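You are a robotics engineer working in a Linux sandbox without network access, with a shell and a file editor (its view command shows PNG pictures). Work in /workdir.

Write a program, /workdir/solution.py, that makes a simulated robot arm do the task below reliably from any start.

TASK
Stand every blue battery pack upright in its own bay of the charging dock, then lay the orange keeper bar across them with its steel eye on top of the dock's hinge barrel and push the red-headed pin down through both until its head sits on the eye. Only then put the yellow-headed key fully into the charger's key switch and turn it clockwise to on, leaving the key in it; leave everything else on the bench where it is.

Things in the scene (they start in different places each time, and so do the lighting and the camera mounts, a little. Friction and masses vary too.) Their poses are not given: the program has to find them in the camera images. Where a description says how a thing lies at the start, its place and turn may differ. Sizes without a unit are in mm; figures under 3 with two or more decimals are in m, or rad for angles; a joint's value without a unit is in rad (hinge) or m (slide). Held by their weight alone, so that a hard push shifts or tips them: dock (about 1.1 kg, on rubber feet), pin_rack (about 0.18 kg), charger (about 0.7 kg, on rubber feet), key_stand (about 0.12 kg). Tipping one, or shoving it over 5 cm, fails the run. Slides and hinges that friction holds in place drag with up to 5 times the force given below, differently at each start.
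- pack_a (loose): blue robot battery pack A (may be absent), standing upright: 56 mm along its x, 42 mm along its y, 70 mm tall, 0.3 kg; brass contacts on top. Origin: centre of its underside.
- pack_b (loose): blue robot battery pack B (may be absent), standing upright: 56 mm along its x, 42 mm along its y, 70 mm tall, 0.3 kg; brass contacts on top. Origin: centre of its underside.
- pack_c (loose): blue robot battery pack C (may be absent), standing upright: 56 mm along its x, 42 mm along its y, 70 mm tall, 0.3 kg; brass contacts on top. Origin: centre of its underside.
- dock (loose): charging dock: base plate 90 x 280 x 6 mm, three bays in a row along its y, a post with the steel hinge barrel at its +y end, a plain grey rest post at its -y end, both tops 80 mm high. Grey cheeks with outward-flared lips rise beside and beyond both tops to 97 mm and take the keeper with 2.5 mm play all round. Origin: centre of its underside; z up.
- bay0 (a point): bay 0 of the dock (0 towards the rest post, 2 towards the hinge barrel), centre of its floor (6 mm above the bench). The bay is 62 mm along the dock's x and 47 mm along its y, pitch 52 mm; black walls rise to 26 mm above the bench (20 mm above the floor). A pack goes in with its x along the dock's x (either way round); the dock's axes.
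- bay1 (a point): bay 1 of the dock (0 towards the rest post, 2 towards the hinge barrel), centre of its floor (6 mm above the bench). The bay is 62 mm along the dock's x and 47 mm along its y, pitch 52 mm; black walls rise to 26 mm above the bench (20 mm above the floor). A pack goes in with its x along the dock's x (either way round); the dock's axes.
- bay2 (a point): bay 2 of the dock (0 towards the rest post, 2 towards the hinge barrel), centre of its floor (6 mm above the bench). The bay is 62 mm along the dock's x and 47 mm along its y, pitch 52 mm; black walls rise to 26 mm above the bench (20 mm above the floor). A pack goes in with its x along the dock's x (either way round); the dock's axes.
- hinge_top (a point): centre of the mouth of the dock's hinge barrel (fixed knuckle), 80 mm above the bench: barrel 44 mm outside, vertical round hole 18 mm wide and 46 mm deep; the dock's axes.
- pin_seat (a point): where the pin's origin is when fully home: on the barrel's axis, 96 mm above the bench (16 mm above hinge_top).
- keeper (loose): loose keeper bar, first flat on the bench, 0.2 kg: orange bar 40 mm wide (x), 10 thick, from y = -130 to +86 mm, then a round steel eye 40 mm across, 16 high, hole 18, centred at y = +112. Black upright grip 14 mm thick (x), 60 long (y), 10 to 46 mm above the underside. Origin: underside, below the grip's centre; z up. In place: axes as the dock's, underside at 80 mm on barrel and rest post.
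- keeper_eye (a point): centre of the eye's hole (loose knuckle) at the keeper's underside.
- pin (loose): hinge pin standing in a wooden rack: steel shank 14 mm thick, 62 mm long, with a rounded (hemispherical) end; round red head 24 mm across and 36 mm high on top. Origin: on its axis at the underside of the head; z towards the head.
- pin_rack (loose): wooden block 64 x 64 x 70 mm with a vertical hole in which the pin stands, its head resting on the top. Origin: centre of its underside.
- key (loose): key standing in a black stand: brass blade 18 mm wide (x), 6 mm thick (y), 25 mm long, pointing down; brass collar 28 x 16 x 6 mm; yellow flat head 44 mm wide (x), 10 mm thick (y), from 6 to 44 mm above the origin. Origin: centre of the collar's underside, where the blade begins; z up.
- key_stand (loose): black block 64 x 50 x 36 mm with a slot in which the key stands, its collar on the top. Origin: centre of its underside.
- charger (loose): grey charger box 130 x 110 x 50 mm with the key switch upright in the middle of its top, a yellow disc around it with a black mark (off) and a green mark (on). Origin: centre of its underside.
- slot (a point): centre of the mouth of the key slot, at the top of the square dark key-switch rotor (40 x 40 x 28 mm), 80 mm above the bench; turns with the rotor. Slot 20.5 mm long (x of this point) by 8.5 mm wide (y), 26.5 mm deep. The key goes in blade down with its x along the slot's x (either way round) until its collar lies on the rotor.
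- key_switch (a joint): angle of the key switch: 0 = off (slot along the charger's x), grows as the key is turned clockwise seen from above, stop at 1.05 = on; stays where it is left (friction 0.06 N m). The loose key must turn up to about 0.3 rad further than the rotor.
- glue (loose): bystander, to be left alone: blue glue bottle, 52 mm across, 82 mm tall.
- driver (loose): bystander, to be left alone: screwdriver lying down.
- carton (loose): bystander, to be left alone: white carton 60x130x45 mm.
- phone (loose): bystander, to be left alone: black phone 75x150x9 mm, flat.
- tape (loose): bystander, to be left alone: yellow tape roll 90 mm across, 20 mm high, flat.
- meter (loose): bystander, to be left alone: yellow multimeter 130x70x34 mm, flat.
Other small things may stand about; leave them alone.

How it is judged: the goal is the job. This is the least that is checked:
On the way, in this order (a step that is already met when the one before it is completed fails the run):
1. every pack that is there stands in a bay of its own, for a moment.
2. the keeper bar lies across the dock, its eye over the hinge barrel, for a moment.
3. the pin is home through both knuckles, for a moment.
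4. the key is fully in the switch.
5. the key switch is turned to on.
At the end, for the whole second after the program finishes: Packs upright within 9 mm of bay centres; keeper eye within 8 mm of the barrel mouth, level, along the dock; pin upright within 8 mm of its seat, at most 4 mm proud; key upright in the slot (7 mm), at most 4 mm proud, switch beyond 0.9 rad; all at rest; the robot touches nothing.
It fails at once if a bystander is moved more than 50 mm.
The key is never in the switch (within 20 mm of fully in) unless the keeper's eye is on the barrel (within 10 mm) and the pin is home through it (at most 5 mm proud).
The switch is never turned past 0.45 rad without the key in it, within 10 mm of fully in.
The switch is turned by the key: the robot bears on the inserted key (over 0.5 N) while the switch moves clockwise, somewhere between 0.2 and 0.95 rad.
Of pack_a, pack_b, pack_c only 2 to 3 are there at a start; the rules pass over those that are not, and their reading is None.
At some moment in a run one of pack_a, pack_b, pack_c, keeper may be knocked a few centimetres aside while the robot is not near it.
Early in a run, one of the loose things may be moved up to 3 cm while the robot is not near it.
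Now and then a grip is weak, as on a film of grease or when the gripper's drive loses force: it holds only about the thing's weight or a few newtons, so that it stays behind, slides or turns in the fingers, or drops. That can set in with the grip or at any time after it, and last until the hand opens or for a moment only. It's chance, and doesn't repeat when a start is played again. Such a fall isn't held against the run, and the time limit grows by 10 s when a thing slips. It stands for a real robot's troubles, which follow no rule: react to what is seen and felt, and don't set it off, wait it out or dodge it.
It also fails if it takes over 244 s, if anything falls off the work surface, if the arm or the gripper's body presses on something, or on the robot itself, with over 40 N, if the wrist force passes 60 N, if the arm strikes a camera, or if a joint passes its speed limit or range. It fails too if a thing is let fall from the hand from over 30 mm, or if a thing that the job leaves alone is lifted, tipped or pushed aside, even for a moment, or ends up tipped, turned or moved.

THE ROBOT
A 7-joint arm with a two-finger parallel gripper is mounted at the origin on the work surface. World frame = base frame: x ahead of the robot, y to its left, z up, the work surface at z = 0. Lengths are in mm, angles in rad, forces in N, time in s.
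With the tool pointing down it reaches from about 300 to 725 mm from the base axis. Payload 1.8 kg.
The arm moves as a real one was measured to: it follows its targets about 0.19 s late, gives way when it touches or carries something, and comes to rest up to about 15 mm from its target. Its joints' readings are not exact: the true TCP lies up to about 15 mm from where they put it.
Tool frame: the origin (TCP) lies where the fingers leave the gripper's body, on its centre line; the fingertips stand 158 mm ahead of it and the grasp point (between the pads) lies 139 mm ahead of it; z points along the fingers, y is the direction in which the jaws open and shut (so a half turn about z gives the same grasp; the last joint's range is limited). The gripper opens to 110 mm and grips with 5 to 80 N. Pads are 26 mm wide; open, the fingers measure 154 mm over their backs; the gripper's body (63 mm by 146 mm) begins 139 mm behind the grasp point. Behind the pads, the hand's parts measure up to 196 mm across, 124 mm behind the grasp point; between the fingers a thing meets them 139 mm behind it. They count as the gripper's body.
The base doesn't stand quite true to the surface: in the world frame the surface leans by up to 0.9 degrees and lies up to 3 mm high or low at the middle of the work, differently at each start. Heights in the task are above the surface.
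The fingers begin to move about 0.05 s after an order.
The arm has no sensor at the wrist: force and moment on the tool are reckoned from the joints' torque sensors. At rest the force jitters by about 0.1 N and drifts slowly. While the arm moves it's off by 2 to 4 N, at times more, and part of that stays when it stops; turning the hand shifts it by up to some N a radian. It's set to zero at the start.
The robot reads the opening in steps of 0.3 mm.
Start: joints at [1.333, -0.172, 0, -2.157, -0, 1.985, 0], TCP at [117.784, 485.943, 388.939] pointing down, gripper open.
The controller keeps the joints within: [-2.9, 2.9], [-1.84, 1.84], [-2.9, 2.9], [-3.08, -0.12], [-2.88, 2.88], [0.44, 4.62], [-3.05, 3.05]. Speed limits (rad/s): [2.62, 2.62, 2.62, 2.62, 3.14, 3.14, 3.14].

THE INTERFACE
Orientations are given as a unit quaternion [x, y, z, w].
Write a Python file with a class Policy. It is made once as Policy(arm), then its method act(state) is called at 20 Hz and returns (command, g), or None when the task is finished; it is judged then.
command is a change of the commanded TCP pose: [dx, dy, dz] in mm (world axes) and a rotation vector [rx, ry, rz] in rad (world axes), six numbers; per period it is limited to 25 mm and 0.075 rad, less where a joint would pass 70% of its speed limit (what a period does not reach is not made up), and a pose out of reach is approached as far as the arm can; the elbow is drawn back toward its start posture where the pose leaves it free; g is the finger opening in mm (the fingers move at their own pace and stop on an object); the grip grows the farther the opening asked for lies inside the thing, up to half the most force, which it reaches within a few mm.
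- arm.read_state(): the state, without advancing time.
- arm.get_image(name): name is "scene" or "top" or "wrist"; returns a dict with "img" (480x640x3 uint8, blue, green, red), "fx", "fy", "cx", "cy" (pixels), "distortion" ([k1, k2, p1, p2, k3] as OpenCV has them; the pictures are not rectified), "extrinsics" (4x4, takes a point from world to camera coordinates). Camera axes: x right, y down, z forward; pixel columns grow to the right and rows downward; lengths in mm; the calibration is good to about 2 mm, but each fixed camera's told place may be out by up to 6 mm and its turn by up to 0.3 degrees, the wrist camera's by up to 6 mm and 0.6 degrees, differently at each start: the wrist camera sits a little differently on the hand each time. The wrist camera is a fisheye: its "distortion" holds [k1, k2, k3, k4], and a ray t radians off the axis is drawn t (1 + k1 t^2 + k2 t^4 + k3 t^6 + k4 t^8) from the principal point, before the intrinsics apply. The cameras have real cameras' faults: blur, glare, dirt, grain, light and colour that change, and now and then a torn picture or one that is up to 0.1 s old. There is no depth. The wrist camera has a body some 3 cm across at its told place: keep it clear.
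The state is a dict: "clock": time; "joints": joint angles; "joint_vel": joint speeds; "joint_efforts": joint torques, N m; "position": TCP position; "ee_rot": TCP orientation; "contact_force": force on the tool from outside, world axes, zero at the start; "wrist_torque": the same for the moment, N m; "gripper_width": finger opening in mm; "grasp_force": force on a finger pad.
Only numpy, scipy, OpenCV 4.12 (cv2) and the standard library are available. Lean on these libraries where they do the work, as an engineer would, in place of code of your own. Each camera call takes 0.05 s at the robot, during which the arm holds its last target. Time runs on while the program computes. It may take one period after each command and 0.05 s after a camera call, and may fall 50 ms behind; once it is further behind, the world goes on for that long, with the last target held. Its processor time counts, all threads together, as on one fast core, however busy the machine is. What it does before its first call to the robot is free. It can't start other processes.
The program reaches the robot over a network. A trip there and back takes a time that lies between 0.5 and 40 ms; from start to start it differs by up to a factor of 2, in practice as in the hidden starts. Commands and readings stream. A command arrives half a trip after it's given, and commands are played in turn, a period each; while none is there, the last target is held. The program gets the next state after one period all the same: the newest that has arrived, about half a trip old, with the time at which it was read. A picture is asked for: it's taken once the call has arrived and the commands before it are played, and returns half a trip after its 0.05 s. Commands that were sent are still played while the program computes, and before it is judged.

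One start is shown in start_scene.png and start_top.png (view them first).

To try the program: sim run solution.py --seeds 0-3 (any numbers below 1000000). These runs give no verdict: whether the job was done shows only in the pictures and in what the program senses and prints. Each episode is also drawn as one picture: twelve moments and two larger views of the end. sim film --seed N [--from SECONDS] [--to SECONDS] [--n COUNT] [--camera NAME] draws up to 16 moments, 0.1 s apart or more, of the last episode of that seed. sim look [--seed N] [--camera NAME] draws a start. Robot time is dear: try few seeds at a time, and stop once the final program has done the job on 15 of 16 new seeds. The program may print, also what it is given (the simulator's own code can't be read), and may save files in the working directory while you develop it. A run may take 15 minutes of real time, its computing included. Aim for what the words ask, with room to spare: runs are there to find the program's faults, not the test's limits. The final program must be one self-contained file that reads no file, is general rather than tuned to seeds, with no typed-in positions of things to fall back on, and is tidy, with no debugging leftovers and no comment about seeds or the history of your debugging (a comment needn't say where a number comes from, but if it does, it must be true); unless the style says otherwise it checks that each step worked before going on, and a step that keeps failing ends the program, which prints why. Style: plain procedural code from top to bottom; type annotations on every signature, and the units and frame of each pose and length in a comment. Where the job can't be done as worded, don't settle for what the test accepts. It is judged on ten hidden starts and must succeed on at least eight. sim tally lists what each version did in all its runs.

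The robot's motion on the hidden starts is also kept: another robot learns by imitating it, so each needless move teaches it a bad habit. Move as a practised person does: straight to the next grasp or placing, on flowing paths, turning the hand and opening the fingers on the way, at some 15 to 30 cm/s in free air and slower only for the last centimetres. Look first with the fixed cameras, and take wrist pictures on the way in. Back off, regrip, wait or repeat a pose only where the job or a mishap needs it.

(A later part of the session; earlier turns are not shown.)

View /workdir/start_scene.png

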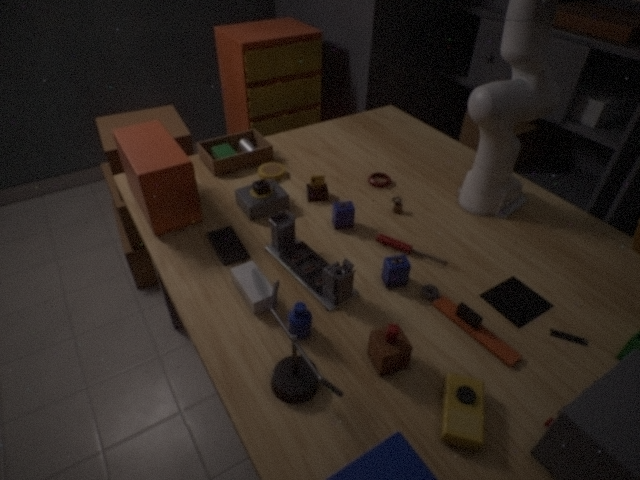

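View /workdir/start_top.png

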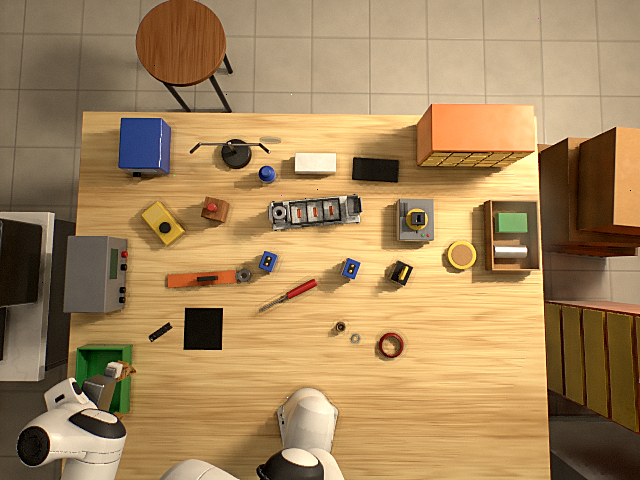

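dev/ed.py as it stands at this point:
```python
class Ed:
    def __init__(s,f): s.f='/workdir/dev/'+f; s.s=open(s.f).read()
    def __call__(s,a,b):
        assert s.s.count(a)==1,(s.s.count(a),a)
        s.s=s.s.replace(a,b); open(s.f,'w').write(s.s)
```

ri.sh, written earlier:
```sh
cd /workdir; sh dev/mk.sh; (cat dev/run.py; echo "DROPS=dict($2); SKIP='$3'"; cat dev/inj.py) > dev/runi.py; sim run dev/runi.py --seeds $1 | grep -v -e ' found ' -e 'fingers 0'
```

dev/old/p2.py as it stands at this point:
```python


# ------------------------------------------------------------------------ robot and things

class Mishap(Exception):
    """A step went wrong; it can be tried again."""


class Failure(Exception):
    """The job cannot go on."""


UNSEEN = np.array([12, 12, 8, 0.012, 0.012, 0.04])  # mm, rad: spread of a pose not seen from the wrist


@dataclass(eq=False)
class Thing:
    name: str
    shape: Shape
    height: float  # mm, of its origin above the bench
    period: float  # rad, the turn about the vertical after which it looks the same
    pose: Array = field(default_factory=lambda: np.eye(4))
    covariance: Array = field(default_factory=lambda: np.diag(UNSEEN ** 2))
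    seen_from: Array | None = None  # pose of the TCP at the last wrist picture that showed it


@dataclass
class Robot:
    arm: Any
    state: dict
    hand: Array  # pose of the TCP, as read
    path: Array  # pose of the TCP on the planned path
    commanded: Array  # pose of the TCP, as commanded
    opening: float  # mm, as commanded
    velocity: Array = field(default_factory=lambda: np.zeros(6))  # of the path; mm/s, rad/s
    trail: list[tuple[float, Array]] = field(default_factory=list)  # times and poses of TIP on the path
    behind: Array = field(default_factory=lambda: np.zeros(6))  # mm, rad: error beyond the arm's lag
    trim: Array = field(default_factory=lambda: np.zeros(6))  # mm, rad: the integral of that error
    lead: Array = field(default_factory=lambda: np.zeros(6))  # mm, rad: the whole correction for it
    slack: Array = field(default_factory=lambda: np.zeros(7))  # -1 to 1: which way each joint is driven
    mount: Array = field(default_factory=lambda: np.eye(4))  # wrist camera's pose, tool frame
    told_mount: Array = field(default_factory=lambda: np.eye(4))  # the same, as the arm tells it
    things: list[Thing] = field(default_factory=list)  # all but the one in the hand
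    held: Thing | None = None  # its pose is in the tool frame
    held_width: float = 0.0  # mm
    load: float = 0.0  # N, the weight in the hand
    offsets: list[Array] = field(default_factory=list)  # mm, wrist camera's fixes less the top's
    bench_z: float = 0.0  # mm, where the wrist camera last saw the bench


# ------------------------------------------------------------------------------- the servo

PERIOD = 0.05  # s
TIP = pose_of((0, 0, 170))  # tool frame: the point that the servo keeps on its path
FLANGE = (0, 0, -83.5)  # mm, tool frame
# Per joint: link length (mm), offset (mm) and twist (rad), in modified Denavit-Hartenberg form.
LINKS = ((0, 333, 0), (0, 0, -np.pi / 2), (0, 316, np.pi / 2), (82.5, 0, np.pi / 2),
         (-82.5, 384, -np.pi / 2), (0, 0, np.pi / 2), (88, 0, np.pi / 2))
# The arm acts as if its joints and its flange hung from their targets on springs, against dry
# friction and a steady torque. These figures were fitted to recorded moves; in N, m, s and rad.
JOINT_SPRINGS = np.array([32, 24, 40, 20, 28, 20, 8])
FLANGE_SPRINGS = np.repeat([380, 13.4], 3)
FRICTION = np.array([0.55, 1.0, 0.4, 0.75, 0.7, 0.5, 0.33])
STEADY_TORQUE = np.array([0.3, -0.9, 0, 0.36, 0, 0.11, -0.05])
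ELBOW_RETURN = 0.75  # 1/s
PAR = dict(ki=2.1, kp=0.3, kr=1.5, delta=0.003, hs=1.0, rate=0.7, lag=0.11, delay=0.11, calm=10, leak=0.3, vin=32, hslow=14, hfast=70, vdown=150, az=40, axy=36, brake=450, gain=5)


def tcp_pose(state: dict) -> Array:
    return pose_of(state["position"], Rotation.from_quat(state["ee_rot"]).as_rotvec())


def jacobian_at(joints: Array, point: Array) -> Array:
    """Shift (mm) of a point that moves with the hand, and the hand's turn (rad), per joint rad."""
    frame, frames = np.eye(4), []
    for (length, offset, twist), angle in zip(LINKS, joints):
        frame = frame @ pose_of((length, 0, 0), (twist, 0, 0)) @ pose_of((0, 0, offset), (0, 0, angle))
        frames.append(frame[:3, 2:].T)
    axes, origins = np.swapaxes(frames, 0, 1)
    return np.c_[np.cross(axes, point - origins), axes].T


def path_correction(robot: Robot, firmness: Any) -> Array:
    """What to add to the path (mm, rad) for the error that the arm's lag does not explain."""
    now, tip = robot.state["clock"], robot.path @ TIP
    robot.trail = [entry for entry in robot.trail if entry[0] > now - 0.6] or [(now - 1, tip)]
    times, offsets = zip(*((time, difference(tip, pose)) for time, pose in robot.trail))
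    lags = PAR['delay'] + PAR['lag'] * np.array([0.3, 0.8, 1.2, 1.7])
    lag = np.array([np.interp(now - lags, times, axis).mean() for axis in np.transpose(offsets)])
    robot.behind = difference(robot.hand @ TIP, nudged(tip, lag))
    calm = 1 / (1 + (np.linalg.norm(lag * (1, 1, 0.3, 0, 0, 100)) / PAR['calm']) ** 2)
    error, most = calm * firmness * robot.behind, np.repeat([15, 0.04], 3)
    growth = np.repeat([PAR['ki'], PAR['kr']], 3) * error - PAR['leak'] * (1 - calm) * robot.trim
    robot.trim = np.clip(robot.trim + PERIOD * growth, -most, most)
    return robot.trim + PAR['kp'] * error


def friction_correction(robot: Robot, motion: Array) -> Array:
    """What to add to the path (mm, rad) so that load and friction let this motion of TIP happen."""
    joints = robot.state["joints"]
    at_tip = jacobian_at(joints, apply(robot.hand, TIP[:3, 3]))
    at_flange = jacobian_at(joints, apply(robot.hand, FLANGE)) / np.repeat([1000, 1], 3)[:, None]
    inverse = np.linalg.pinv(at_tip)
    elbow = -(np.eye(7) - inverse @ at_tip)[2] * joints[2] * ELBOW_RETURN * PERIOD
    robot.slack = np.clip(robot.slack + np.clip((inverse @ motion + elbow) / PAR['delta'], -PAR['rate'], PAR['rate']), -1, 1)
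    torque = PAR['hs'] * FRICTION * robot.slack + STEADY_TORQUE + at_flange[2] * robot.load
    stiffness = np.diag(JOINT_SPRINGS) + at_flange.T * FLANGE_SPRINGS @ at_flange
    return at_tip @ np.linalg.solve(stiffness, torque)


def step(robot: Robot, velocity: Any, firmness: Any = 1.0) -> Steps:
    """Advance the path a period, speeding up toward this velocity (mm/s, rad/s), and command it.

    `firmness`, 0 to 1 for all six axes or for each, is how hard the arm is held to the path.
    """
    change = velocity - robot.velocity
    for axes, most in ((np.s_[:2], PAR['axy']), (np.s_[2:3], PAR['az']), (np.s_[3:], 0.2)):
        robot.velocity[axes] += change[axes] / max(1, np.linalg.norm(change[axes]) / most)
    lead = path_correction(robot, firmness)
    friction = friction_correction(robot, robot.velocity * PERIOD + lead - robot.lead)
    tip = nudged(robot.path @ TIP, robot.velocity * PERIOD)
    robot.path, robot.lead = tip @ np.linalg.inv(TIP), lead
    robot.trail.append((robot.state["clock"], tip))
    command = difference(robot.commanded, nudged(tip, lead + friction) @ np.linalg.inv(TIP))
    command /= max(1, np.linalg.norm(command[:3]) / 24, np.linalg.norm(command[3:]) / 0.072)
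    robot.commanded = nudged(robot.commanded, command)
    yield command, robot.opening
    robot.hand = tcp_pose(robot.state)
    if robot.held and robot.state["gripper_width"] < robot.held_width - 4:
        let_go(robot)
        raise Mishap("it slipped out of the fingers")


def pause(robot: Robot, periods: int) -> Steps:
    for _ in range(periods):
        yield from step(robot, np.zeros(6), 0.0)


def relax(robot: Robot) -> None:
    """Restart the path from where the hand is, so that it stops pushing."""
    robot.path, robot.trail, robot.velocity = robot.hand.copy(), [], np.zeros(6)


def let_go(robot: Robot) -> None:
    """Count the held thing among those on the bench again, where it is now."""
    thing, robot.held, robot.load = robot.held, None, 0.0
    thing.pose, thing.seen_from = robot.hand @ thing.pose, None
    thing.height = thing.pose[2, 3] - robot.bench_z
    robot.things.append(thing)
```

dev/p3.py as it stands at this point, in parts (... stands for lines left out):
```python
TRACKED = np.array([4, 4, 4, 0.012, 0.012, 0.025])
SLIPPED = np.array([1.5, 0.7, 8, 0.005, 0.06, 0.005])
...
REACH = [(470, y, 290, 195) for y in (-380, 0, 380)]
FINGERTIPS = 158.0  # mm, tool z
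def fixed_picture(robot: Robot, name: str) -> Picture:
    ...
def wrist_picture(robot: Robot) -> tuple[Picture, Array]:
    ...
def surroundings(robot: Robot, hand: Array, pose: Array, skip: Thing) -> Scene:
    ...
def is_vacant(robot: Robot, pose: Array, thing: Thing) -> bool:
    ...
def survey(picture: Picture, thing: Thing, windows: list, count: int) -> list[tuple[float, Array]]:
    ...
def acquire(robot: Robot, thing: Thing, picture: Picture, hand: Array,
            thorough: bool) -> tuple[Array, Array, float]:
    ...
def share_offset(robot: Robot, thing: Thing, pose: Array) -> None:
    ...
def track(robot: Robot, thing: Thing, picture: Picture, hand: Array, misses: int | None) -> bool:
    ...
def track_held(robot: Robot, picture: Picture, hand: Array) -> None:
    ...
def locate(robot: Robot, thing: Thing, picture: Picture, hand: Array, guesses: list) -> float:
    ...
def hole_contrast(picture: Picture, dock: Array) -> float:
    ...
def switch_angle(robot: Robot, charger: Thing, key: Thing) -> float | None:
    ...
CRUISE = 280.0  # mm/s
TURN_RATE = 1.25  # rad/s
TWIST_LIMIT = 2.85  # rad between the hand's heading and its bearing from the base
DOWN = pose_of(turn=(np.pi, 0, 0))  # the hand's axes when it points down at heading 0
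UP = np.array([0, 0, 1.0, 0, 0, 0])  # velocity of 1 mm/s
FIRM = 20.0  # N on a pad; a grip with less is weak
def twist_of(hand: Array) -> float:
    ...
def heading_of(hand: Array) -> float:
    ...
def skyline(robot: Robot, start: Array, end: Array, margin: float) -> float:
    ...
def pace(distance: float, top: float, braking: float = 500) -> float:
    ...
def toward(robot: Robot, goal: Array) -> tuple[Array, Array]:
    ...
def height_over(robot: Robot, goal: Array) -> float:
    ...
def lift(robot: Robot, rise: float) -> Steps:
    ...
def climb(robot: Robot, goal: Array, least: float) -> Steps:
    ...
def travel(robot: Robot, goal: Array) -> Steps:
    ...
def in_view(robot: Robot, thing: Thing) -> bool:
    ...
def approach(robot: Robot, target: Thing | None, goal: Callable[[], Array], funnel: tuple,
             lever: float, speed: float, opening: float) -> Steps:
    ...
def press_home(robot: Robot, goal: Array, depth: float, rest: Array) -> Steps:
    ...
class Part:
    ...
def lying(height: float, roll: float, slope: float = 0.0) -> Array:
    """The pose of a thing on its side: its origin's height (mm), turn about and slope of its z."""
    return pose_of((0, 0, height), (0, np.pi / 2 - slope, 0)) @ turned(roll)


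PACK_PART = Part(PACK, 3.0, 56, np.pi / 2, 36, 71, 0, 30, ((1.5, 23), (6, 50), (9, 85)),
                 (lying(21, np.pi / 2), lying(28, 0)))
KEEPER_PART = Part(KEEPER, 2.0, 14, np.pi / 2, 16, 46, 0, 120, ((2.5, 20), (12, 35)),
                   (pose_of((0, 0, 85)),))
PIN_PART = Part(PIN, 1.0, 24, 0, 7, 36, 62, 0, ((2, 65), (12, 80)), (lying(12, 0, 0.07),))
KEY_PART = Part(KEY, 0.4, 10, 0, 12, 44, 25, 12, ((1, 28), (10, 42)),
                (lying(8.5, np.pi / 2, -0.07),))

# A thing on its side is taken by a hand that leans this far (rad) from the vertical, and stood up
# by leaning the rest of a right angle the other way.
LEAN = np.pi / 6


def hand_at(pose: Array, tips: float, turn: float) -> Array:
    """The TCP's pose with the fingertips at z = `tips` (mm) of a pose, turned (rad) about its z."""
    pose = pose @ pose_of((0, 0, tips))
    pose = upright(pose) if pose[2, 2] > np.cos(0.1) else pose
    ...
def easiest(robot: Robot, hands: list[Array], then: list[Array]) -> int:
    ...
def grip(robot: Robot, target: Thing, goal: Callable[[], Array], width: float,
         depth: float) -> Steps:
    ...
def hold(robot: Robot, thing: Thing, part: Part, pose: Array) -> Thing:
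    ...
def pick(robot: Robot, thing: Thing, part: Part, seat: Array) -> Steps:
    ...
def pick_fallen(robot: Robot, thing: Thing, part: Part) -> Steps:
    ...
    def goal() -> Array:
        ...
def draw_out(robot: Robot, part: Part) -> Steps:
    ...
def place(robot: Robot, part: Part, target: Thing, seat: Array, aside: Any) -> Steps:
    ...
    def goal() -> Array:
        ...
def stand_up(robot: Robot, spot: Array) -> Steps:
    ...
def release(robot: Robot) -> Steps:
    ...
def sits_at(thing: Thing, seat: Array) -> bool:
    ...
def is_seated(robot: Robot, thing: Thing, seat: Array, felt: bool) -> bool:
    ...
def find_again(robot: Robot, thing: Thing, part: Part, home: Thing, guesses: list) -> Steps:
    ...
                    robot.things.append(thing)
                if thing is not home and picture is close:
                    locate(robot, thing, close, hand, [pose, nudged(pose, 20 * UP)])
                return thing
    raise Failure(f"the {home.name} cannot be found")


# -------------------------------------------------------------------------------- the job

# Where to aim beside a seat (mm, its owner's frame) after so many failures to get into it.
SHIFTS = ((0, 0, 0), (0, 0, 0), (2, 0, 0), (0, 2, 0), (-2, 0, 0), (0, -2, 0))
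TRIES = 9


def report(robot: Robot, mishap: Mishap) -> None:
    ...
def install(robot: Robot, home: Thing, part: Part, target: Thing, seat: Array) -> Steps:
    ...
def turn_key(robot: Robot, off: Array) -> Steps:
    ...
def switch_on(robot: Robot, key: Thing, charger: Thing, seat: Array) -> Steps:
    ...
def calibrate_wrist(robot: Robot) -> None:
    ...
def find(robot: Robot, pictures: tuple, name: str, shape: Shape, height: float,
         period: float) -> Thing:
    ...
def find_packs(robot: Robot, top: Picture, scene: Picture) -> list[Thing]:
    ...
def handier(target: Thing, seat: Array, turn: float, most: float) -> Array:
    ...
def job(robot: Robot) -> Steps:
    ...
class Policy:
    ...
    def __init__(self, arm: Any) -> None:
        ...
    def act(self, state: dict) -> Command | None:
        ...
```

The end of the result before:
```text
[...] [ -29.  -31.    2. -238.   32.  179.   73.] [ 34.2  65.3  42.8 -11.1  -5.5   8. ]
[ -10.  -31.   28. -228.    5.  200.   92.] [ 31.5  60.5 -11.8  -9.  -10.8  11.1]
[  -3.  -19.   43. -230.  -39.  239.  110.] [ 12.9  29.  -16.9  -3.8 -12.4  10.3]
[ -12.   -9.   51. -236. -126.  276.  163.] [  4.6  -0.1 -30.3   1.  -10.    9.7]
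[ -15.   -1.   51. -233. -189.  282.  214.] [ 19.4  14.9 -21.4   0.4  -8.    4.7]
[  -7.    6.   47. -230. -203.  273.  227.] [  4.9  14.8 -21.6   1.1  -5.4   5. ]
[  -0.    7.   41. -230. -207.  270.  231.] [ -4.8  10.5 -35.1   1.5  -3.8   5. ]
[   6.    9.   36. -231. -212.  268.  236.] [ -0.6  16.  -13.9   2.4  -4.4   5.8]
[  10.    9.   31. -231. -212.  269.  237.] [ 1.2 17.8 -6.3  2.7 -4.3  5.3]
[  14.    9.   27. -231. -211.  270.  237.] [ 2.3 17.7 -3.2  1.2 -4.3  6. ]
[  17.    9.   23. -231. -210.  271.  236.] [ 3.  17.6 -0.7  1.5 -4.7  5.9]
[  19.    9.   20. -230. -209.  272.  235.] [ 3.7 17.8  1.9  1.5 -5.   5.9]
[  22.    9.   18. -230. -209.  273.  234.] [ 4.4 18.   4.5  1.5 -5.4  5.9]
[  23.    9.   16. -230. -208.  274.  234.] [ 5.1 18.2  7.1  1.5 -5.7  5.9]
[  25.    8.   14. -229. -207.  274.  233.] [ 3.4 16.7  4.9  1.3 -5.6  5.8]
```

```bash
cd /workdir && python3 - <<'E'
import sys; sys.path.insert(0,'dev'); from ed import Ed
r=Ed('p2.py')
r("    held: Thing | None = None","    background: Picture | None = None  # the first top picture, with the packs and keeper hidden\n    held: Thing | None = None")
r=Ed('p3.py')
r("LEAN = np.pi / 6","LEAN = 0.7")
r("(lying(12, 0, 0.07),))","(lying(12, np.pi / 2, 0.07),))")
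r("PIN_PART = Part(PIN, 1.0, 24, 0, 7, 36, 62, 0, ((2, 65), (12, 80)), (","PIN_PART = Part(PIN, 1.0, 24, 0, 7, 36, 62, 0, ((2, 65), (12, 80)),\n                (")
r("lying(22, 0)))","lying(22, 0)))")
r("held.pose[2, 2] > -0.7)","held.pose[2, 2] > -0.8)")
r('''    return 290 < np.linalg.norm(apply(hand, FLANGE)[:2]) < 720 and abs(twist_of(hand)) < 2.6
''','''    flange = apply(hand, FLANGE)[:2]
    outward = hand[:2, 2] @ unit(flange)  # pointing along the forearm, the wrist would be singular
    return 290 < np.linalg.norm(flange) < 720 and abs(twist_of(hand)) < 2.6 and outward < 0.4
''')
a=r.s.index("def strays"); b=r.s.index("# -------------------------------------------------------------------------------- the job")
r(r.s[a:b],'''def stray(robot: Robot, picture: Picture, windows: list, part: Part, home: Thing) -> Thing | None:
    """What in the windows looks most like a lost part, standing as at `home` or fallen over."""
    probes = [replace(home, pose=upright(home.pose))]
    probes += [replace(home, shape=part.shape, period=2 * np.pi, pose=pose_of(
        (0, 0, robot.bench_z)) @ pose) for pose in part.fallen]
    known = [(thing.shape, thing.pose) for thing in robot.things if thing is not home]
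    eye, hue = picture.camera[:3, 3], unit(OPPONENT @ part.shape.colour[0])
    best, least = None, 0.65
    for probe in probes:
        for score, pose in survey(picture, probe, windows, 5):
            if probe.shape is not part.shape:
                score -= 0.6  # a holder looks much the same without its part
            else:  # what has been there from the start is something else, like the screwdriver
                before = search(robot.background, part.shape, pose, (15, 15), np.zeros(1), 3)
                score -= sum(3 * max(likeness - 0.35, 0) for likeness, _ in before)
            expected = cast_all(known, eye, unit(apply(pose, part.shape.centre[:1]) - eye))[1][0]
            if score > 0.5: debug('note', 'match', probes.index(probe), score, pose[:3, 3])
            if (score > least and shows_colour(picture, part.shape, pose)
                    and unit(OPPONENT @ expected) @ hue < 0.97):
                best, least = replace(probe, pose=pose, period=home.period), score
    return best


def find_again(robot: Robot, thing: Thing, part: Part, home: Thing, guesses: list) -> Steps:
    """Look for a part that is not in the hand: at the guessed poses, then around, then all over.

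    `home` is the part as it was found at first, with its holder. Returns what to pick next.
    """
    yield from pause(robot, 4)
    guesses = [pose for pose in guesses if apart(pose, thing.pose) < 25]
    if guesses and locate(robot, thing, *wrist_picture(robot), guesses):
        if home.shape is part.shape or not sits_at(thing, home.pose):
            return thing
        robot.things.remove(thing)
        return home
    if thing.shape is part.shape:
        robot.things.remove(thing)

    x, y = thing.pose[:2, 3]
    for back in (30, 110, 0, 70):  # mm: each view has the fingers hide another piece of the bench
        above = pose_of((x, y, robot.bench_z), (0, 0, heading_of(robot.path)))
        yield from travel(robot, hand_at(above @ pose_of((-back, 0, 0)), 170, 0))
        robot.opening = 110
        yield from pause(robot, 6)
        picture, hand = wrist_picture(robot)
        found = stray(robot, picture, [(x, y, 190, 190)], part, home)
        if found and found.shape is not part.shape:
            home.pose = found.pose
            return home
        if found:
            sight = (picture.camera - found.pose)[:3, 3]  # on top of something, it would be nearer
            guesses = [pose_of(sight * rise / sight[2]) @ found.pose for rise in (0, 22, 48)]
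            if locate(robot, found, picture, hand, guesses, True):
                robot.things.append(found)
                return found
        found = found or stray(robot, fixed_picture(robot, "top"), REACH, part, home)
        x, y = found.pose[:2, 3] if found else (x, y)
    raise Failure(f"the {home.name} cannot be found in a pose in which it can be picked up")


''')
r('''    probes += [replace(home, shape=part.shape, period=2 * np.pi, pose=pose_of(
        (0, 0, robot.bench_z)) @ pose) for pose in part.fallen]
''','''    probes += [Thing(home.name, part.shape, 2 * np.pi, nudged(pose, robot.bench_z * UP))
               for pose in part.fallen]
''')
r("            if score > 0.5: debug('note', 'match', probes.index(probe), score, pose[:3, 3])\n","            debug('note' if score > 0.6 else 'x', 'match', probes.index(probe), score, pose[:3, 3])\n")
r('''    pin = find(robot, pictures, "pin", RACK, np.pi / 2, 70)
''','''    pin = find(robot, pictures, "pin", RACK, np.pi / 2, 70)
    robot.background = pictures[0]
    for thing in (keeper, *packs):
        hide(robot.background, outline(thing.shape, thing.pose))
''')
E
sh dev/ri.sh 8-10 pin=70,key=60 pack
```

```text
seed 8: ran (94.08 s, 3.32 s of it while the program computed)
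  peaks (forces smoothed over 0.04 s; joint_speed as a share of its limit): {'wrist_N': 10.59, 'joint_speed': 0.65}
  printed:
    4.1 grip keeper [  1.2   0.7 170.5] 12.0 40
    7.7 placed ('keeper', array([  0.9,   0. , 170.5])) True 0.07
    7.9 note locate keeper 0.81 [ 0.1  0.1 -2.2 -0.3 -0.4  0.1]
    11.8 grip pin [  0.4   0.7 161.6] 19.6 40
    13.2 INJECT drop pin
    13.7 s: the pin slipped out of the fingers.
    15.1 note match 1 1.21 [585.8  -5.2  16.7]
    15.1 note match 1 1.03 [614.6 -23.1  16.3]
    15.1 note match 1 0.79 [394.3 -47.6  16.6]
    15.1 note locate pin 0.46 [ 0.2  0.9 -2.8  0.   0.   0.1]
    15.1 note merits [-118.3 -116.5   -0.5    0.1   -1.1   -0.5]
    18.0 grip pin [-17.3   0.2 152.7] 19.0 40
    23.1 note locate pin 0.25 [-1.   1.5 -3.9 -0.  -0.   0.2]
    24.5 note match 1 1.18 [375.7 280.6  15.7]
    24.5 note match 1 1.04 [344.5 294.8  16.2]
    24.5 note match 1 0.71 [501.2  87.5  17. ]
    24.5 note locate pin 0.44 [-0.3  0.6 -8.  -0.1 -0.1 -0.1]
    24.5 note merits [ 1.   0.7  0.4  0.1 -0.2 -0.5]
    28.9 s: the pin is not where it was.
    30.6 note match 1 0.99 [376.8 279.2  15.5]
    30.6 note match 1 0.99 [345.4 294.   15.6]
    30.6 note locate pin 0.37 [  0.4  -1.1 -12.1  -0.1  -0.2  -0.3]
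    30.6 note merits [ 1.   0.7  0.4  0.1 -0.2 -0.5]
    33.4 s: the pin is not where it was.
    35.2 note match 1 1.0 [376.7 278.7  15.4]
    35.2 note match 1 0.98 [345.3 293.7  15.5]
    35.2 note locate pin 0.38 [  0.4  -1.1 -12.2  -0.1  -0.2  -0.1]
    35.2 note merits [ 1.   0.7  0.4  0.1 -0.2 -0.5]
    38.0 s: the pin is not where it was.
    39.7 note match 1 1.04 [376.8 278.8  15.4]
    39.7 note match 1 1.03 [345.3 293.5  15.5]
    39.7 note match 1 0.62 [539.5  79.1  16.7]
    39.7 note locate pin 0.4 [  0.3  -0.9 -10.4  -0.1  -0.2  -0.1]
    39.7 note merits [ 1.   0.7  0.4  0.1 -0.2 -0.5]
    42.5 s: the pin is not where it was.
    44.3 note match 1 1.02 [376.9 278.6  15.3]
    44.3 note match 1 1.0 [345.4 293.3  15.5]
    44.3 note match 1 0.63 [539.8  78.8  16.8]
    44.3 note locate pin 0.4 [  0.3  -1.  -11.5  -0.1  -0.2  -0.1]
    44.3 note merits [ 1.   0.7  0.4  0.1 -0.2 -0.5]
    47.0 s: the pin is not where it was.
    48.8 note match 1 1.03 [377.  278.7  15.2]
    48.8 note match 1 1.0 [345.3 293.3  15.4]
    48.8 note match 1 0.63 [539.3  79.3  16.7]
    48.8 note locate pin 0.4 [  0.3  -1.  -11.9  -0.1  -0.2  -0.1]
    48.8 note merits [ 1.   0.7  0.4  0.1 -0.2 -0.5]
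    51.6 s: the pin is not where it was.
    53.3 note match 1 1.02 [377.  278.8  15.3]
    53.3 note match 1 1.0 [345.4 293.3  15.5]
    53.3 note match 1 0.61 [539.7  78.9  16.7]
    53.3 note locate pin 0.4 [  0.3  -1.1 -12.2  -0.1  -0.2  -0.2]
    53.3 note merits [ 1.   0.7  0.4  0.1 -0.2 -0.5]
    56.1 s: the pin is not where it was.
    FAILED the pin could not be put in its place; at the last try the pin is not where it was
    60.4 grip key [  0.5  -1.  167.8] 7.9 40
    61.6 INJECT drop key
    62.1 s: the key slipped out of the fingers.
    63.5 note match 1 0.83 [551.7 157.1  13.6]
    63.5 note match 1 0.82 [545.1 127.4  13.2]
    63.5 note match 1 0.61 [496.5  51.9  13.4]
    63.5 note match 2 0.83 [574.2 163.2  26.9]
    63.5 note match 2 0.61 [516.3  63.9  26.7]
    63.5 note locate key 0.34 [-3.5  5.1  5.1  8.5  9.5 -1.8]
    63.5 note merits [-4.7 -4.6 -3.1  0.1 -3.7 -0.5]
    67.2 grip key [-24.6   0.8 164.6] 0.5 0
    67.3 s: the fingers closed to 1 mm instead of 10.
    69.0 note match 1 0.78 [545.1 128.5  13.5]
    69.0 note match 1 0.75 [548.7 159.3  13.5]
    69.0 note match 2 0.71 [544.9 154.2  27. ]
    69.0 note locate key 0.55 [-0.3 -0.4  2.1 -0.   0.   0.3]
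    69.0 note merits [-104.4 -105.1    0.4    0.1 -100.2 -100.5]
    72.3 grip key [-24.3  -1.5 150.1] 39.4 40
    76.7 s: the key caught 20 mm short of its place.
    79.2 s: the key caught 20 mm short of its place.
    81.7 s: the key caught 20 mm short of its place.
    84.3 s: the key caught 20 mm short of its place.
    86.8 s: the key caught 20 mm short of its place.
    90.0 note locate key 0.45 [ 0.5 -0.5 -2.4  0.1 -0.3  0.5]
    90.0 note merits [ 1.   0.7  0.4  0.1 -0.2 -0.5]
    92.6 s: the key is not where it was.
    Stopped: the key could not be put in its place; at the last try the key is not where it was.
    /workdir/data/run_74383.pkl
seed 9: ran (99.99 s, 5.85 s of it while the program computed)
  peaks (forces smoothed over 0.04 s; joint_speed as a share of its limit): {'wrist_N': 19.0, 'joint_speed': 0.63}
  printed:
    4.2 grip keeper [ -0.2  -0.8 171. ] 12.0 40
    8.4 placed ('keeper', array([ -0.4,   0. , 171. ])) True -2.7
    8.6 note locate keeper 0.69 [-0.  -2.  -2.1 -0.7 -0.2 -0. ]
    12.5 grip pin [  0.    0.5 162.7] 21.2 40
    13.8 INJECT drop pin
    14.3 s: the pin slipped out of the fingers.
    15.9 note match 1 1.18 [521.  -82.8  17.5]
    15.9 note match 1 1.06 [536.5 -51.9  18.3]
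    15.9 note match 1 0.78 [ 701.1 -158.4   18.4]
    15.9 note match 1 0.73 [686.9  85.4  18.5]
    15.9 note match 1 0.71 [735.4  94.9  18.3]
    15.9 note locate pin 0.43 [ -0.9  -1.3  -2.1 -13.3  -2.6   0.7]
    15.9 note merits [-19.7 -19.3   0.4   0.1  -0.2  -0.5]
    18.2 s: the fingers came down on something.
    19.8 note match 1 1.2 [539.4 -53.4  18.2]
    19.8 note match 1 1.13 [ 531.3 -254.1   18.4]
    19.8 note match 1 1.08 [520.5 -82.5  17.2]
    19.8 note match 1 0.75 [ 710.4 -162.8   18.4]
    19.8 note locate pin 0.55 [-0.1 -0.2 -3.8  0.  -0.  -0.1]
    19.8 note merits [ 1.   0.7  0.4  0.1 -0.2 -0.5]
    24.3 grip pin [-19.3  -1.  166.4] 20.9 39
    29.9 placed ('pin', array([-19.3,  -0. , 166.4])) True 3.64
    30.1 note locate pin 0.18 [ 1.4  0.6 -0.9 -0.1 -0.1  0. ]
    33.7 grip key [  0.1  -0.1 168.5] 7.9 40
    34.9 INJECT drop key
    35.4 s: the key slipped out of the fingers.
    36.7 note match 1 0.93 [485.4  62.   11.2]
    36.7 note match 1 0.87 [ 625.1 -232.6   11.3]
    36.7 note match 1 0.85 [433.8  66.1  11.2]
    36.7 note match 1 0.74 [ 255.8 -150.4   11.1]
    36.7 note match 2 0.66 [451.  -65.3  24.8]
    36.7 note match 2 0.81 [ 652.3 -188.7   24.8]
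    38.9 note match 1 0.87 [ 625.  -243.6   11.3]
    38.9 note match 1 0.82 [603.5 -54.2  11.3]
    38.9 note match 1 0.78 [ 251.6 -164.2   11.2]
    38.9 note match 1 0.75 [286.3 -73.4  11.2]
    38.9 note match 1 0.74 [625.2 -28.6  11.3]
    38.9 note match 2 0.61 [661.2 320.7  24.8]
    38.9 note match 2 0.64 [548.4 431.8  24.6]
    41.1 note match 1 0.8 [605.5 -59.3  11.3]
    41.1 note locate key 0.39 [ 2.5  3.5 44.8 -0.   0.   0.1]
    41.1 note merits [-106.7 -107.     0.4    0.1 -100.2 -100.5]
    43.9 grip key [-27.8   0.3 154.5] 34.0 0
    44.0 s: the fingers closed to 34 mm instead of 44.
    45.7 note match 1 0.82 [604.8 -62.4  11.4]
    45.7 note locate key 0.41 [-0.2 -1.   2.7 -0.  -0.  -0. ]
    45.7 note merits [-117.6 -117.5    0.4    0.1 -100.2 -100.5]
    48.3 grip key [-26.1  -0.3 154.3] 41.9 45
    53.4 note locate key 0.14 [-2.8 -2.1  6.8  0.  -0.1 -0.7]
    54.9 note match 1 0.66 [493.7 318.5  11.3]
    54.9 note match 1 0.63 [471.1 348.   10.9]
    54.9 note locate key 0.31 [-2.3  6.1 51.7  0.1 -0.  -0.3]
    54.9 note merits [  1.  -99.3   0.4   0.1  -0.2  -0.5]
    58.3 s: the key is not where it was.
    60.0 note match 1 0.68 [491.4 317.9  11.3]
    60.0 note match 1 0.61 [470.6 347.9  10.9]
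    60.0 note locate key 0.3 [-1.9  4.3 51.3  0.1 -0.   0.4]
    61.3 note match 1 0.75 [520.1 343.6  11.1]
    61.3 note match 1 0.69 [491.9 322.5  11.5]
    61.3 note match 2 0.69 [592.4 429.9  24.3]
    61.3 note locate key 0.48 [ 0.   0.4 -2.2  0.1 -0.1 -0. ]
    61.3 note merits [-99.  -99.3   0.4   0.1  -0.2  -0.5]
    64.8 grip key [-25.    0.3 155.7] 41.3 40
    68.4 note locate key 0.23 [ 0.6 -0.6 -0.2 -0.   0.  -0.1]
    69.9 note match 1 0.62 [454.5 325.8  11.3]
    69.9 note match 1 0.76 [ 256.1 -151.7   11.2]
    69.9 note match 1 0.77 [ 625.2 -242.1   11.3]
    69.9 note match 1 0.67 [ 214.8 -165.7   11.4]
    69.9 note match 1 0.71 [285.2 -73.1  11.2]
    69.9 note match 1 0.64 [623.  439.   10.9]
    69.9 note match 2 0.73 [581.7 -58.8  24.8]
    69.9 note match 2 0.67 [ 616.5 -223.7   24.9]
    72.9 note match 1 0.87 [ 625.2 -235.7   11.4]
    72.9 note match 1 0.82 [445.2 353.1  11.1]
    72.9 note match 1 0.72 [489.4 331.7  11.3]
    72.9 note match 1 0.7 [459.1 320.1  11.3]
    72.9 note match 1 0.61 [ 475.  -378.2   10.9]
    76.1 note match 1 0.79 [555.9 511.7  11.7]
    76.1 note match 1 0.69 [450.2 351.   10.8]
    76.1 note match 1 0.68 [458.8 321.   10.7]
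    76.1 note match 1 0.68 [587.7 490.9  11.5]
    76.1 note match 2 0.69 [591.1 208.5  24.8]
    76.1 note match 2 0.69 [437.6 348.9  24.4]
    76.1 note locate key 0.37 [-8.4 -6.9 23.5  0.1  0.  -0.3]
    76.1 note merits [   1.     0.7  -99.6  -99.9 -100.2 -100.5]
    79.5 s: the key is not where it was.
    84.4 note match 1 0.7 [457.9 318.2  11.4]
    84.4 note locate key 0.3 [ 2.4  5.9 27.9 -0.1 -0.  -0.2]
    88.9 note match 1 0.61 [591.9 463.2  11.9]
    88.9 note match 1 0.61 [555.2 456.1  12.1]
    88.9 note match 2 0.7 [436.1 343.4  24.8]
    88.9 note match 2 0.6 [296.2 413.6  24.7]
    88.9 note locate key 0.22 [-0.2  0.1 -0.2  0.2 -0.1 -0. ]
    93.5 note match 1 0.64 [448.1 348.7  11.4]
    93.5 note match 1 0.61 [480.9 361.8  12. ]
    93.5 note match 2 0.69 [484.8 306.7  24.6]
    93.5 note match 2 0.68 [597.9 436.   24.6]
    93.5 note match 2 0.67 [443.1 338.1  24.7]
    93.5 note locate key 0.25 [ 0.2  0.4 -0.5  0.5 -0.2 -0.1]
    98.2 note match 2 0.67 [442.4 337.8  24.7]
    98.2 note match 2 0.61 [594.8 435.5  24.3]
    98.2 note locate key 0.27 [ 0.1  0.1 -0.9 -0.1  0.   0.1]
    /workdir/data/run_36249.pkl
seed 10: ran (144.26 s, 3.78 s of it while the program computed)
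  peaks (forces smoothed over 0.04 s; joint_speed as a share of its limit): {'wrist_N': 19.18, 'joint_speed': 0.66}
  printed:
    4.2 grip keeper [  1.2   0.4 170.4] 12.0 40
    6.2 note slid [-0.1  0.1  4.7 -0.   4.4  0.4] 0.71
    9.4 placed ('keeper', array([  0.9,   0.1, 175.1])) True -4.19
    9.6 note locate keeper 0.67 [-0.7 -2.5  5.2 -2.1  0.3  0.3]
    12.8 grip pin [ -0.8  -0.3 162.6] 20.9 40
    14.2 INJECT drop pin
    14.8 s: the pin slipped out of the fingers.
    15.0 note locate pin 0.0 [ -1.    9.7 102.1  -0.3  -0.4  -2.3]
    15.8 note match 1 1.04 [684.7 138.4  22.2]
    15.8 note match 1 0.85 [715.3 121.3  23. ]
    15.8 note match 1 0.66 [661.9  55.9  22.8]
    15.8 note locate pin 0.27 [ 0.3  1.4 -9.7  0.1  0.1 -0.1]
    17.1 note match 1 1.1 [684.3 140.8  22.4]
    17.1 note match 1 0.97 [712.8 120.9  22.8]
    17.1 note match 1 0.66 [673.8  45.6  23. ]
    17.1 note locate pin 0.35 [  1.8  -0.  -12.9   0.1   0.1  -0.3]
    17.1 note merits [-102.3 -100.4  -13.3  -10.7  -13.9  -11.3]
    20.2 s: the pin is not where it was.
    21.7 note match 1 1.08 [685.  139.2  21.9]
    21.7 note match 1 0.78 [717.9 131.7  23.1]
    21.7 note match 1 0.7 [601.5  32.1  23. ]
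    21.7 note locate pin 0.34 [ -0.2   1.  -10.2   0.1   0.1  -0.3]
    21.7 note merits [-101.5  -99.3  -14.2  -11.5  -14.8  -12.1]
    26.1 s: the fingers came down on something.
    27.7 note match 1 1.09 [683.9 141.2  21.6]
    27.7 note match 1 0.82 [717.4 133.6  22.9]
    27.7 note match 1 0.67 [599.1  28.8  22.8]
    27.7 note locate pin 0.39 [ -0.2   1.3 -14.8   0.2   0.3  -0.3]
    27.7 note merits [-100.  -100.5  -14.   -11.8  -14.6  -12.4]
    30.5 s: the fingers came down on something.
    32.0 note match 1 1.14 [682.9 143.5  22.2]
    32.0 note match 1 0.87 [713.4 124.2  23. ]
    32.0 note match 1 0.7 [598.6  30.3  23. ]
    32.0 note match 1 0.64 [647.6  40.3  22.8]
    32.0 note locate pin 0.4 [ -0.2   1.2 -15.8   0.1   0.2  -0.2]
    32.0 note merits [ -99.1  -99.3   -5.1   -4.1 -105.7 -104.7]
    34.5 grip pin [-20.3   0.2 158.6] 20.9 33
    39.3 note locate pin 0.28 [-2.7  4.3 -3.6  0.1  0.  -0.8]
    40.8 note match 1 1.23 [432.8 305.7  22.5]
    40.8 note match 1 1.1 [460.7 285.6  22.2]
    40.8 note match 1 0.81 [480.8 107.3  23.3]
    40.8 note match 1 0.76 [457.7 144.1  23.9]
    40.8 note locate pin 0.39 [ -0.4   0.9 -11.6   0.2   0.3   0.1]
    40.8 note merits [ 1.   0.7  0.4  0.1 -0.2 -0.5]
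    43.5 s: the pin is not where it was.
    45.1 note match 1 1.21 [432.8 305.4  22.5]
    45.1 note match 1 1.09 [460.6 285.2  21.6]
    45.1 note match 1 0.8 [481.1 106.8  23.6]
    45.1 note match 1 0.7 [454.7 154.3  23.3]
    45.1 note locate pin 0.37 [ -0.2   0.8 -10.9   0.1   0.2   0.1]
    45.1 note merits [ 1.   0.7  0.4  0.1 -0.2 -0.5]
    47.9 s: the pin is not where it was.
    49.6 note match 1 1.2 [433.  305.2  22.6]
    49.6 note match 1 1.08 [460.6 284.9  21.8]
    49.6 note match 1 0.8 [481.4 107.5  23.5]
    49.6 note match 1 0.72 [454.7 154.4  23.2]
    49.6 note locate pin 0.35 [-0.3  0.9 -9.9  0.2  0.3  0.1]
    49.6 note merits [ 1.   0.7  0.4  0.1 -0.2 -0.5]
    52.3 s: the pin is not where it was.
    54.0 note match 1 1.19 [433.  305.2  22.5]
    54.0 note match 1 1.07 [460.6 284.9  21.7]
    54.0 note match 1 0.8 [481.3 107.1  23.6]
    54.0 note match 1 0.73 [454.6 154.5  23.2]
    54.0 note locate pin 0.35 [ -0.3   0.9 -10.6   0.2   0.2   0.1]
    54.0 note merits [ 1.   0.7  0.4  0.1 -0.2 -0.5]
    56.7 s: the pin is not where it was.
    FAILED the pin could not be put in its place; at the last try the pin is not where it was
    60.9 grip key [  0.7   0.2 167. ] 7.9 40
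    62.1 INJECT drop key
    62.7 s: the key slipped out of the fingers.
    62.9 note locate key 0.0 [-12.3   3.9  51.1   0.2   0.3   0.1]
    63.9 note match 1 0.8 [ 455.1 -400.6   19.3]
    63.9 note match 1 0.71 [ 474.5 -160.4   19.7]
    63.9 note match 1 0.71 [ 489.2 -381.6   19.5]
    63.9 note match 2 0.78 [ 631.1 -369.8   32.9]
    63.9 note match 2 0.67 [ 576.1 -376.3   33.1]
    63.9 note match 2 0.76 [ 507.7 -362.1   32.7]
    63.9 note match 2 0.62 [ 463.9 -175.    33. ]
    63.9 note locate key 0.43 [-1.3 -0.4 -2.5  0.   0.  -0.2]
    63.9 note merits [-2.7 -3.1  0.4  0.1 -0.2 -0.5]
    66.6 grip key [-25.1   1.  150.6] 40.5 40
    72.0 s: the key caught 26 mm short of its place.
    74.6 s: the key caught 26 mm short of its place.
    77.1 s: the key caught 26 mm short of its place.
    79.7 s: the key caught 26 mm short of its place.
    82.2 s: the key caught 26 mm short of its place.
    84.8 s: the key caught 26 mm short of its place.
    87.3 note locate key 0.33 [-0.9  1.  -1.9 -0.  -0.2 -0.2]
    87.3 note merits [ 1.   0.7  0.4  0.1 -0.2 -0.5]
    90.3 grip key [-25.3   0.4 179. ] 39.4 40
    98.0 placed ('key', array([-25.3,  -0. , 179. ])) True -5.08
    98.2 note locate key 0.15 [ 4.9 -0.3  1.5 -0.2  0.3  0.3]
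    104.9 grip charger [ -2.4   9.5 170.4] 0.5 0
    105.0 s: the fingers closed to 1 mm instead of 10.
    105.2 note rotor -0.01 0.59
    105.3 s: the switch is not on yet.
    117.4 s: the hand could not be lined up.
    117.6 note rotor -0.01 0.56
    117.8 s: the switch is not on yet.
    129.9 s: the hand could not be lined up.
    130.1 note rotor -0.02 0.55
    130.2 s: the switch is not on yet.
    142.4 s: the hand could not be lined up.
    142.6 note rotor -0.01 0.55
    142.7 s: the switch is not on yet.
    Stopped: the switch could not be turned on.
    /workdir/data/run_92543.pkl
seed 8 drawn, picture: /workdir/pics/film_36_8.png
seed 9 drawn, picture: /workdir/pics/film_36_9.png
seed 10 drawn, picture: /workdir/pics/film_36_10.png
3 run
```

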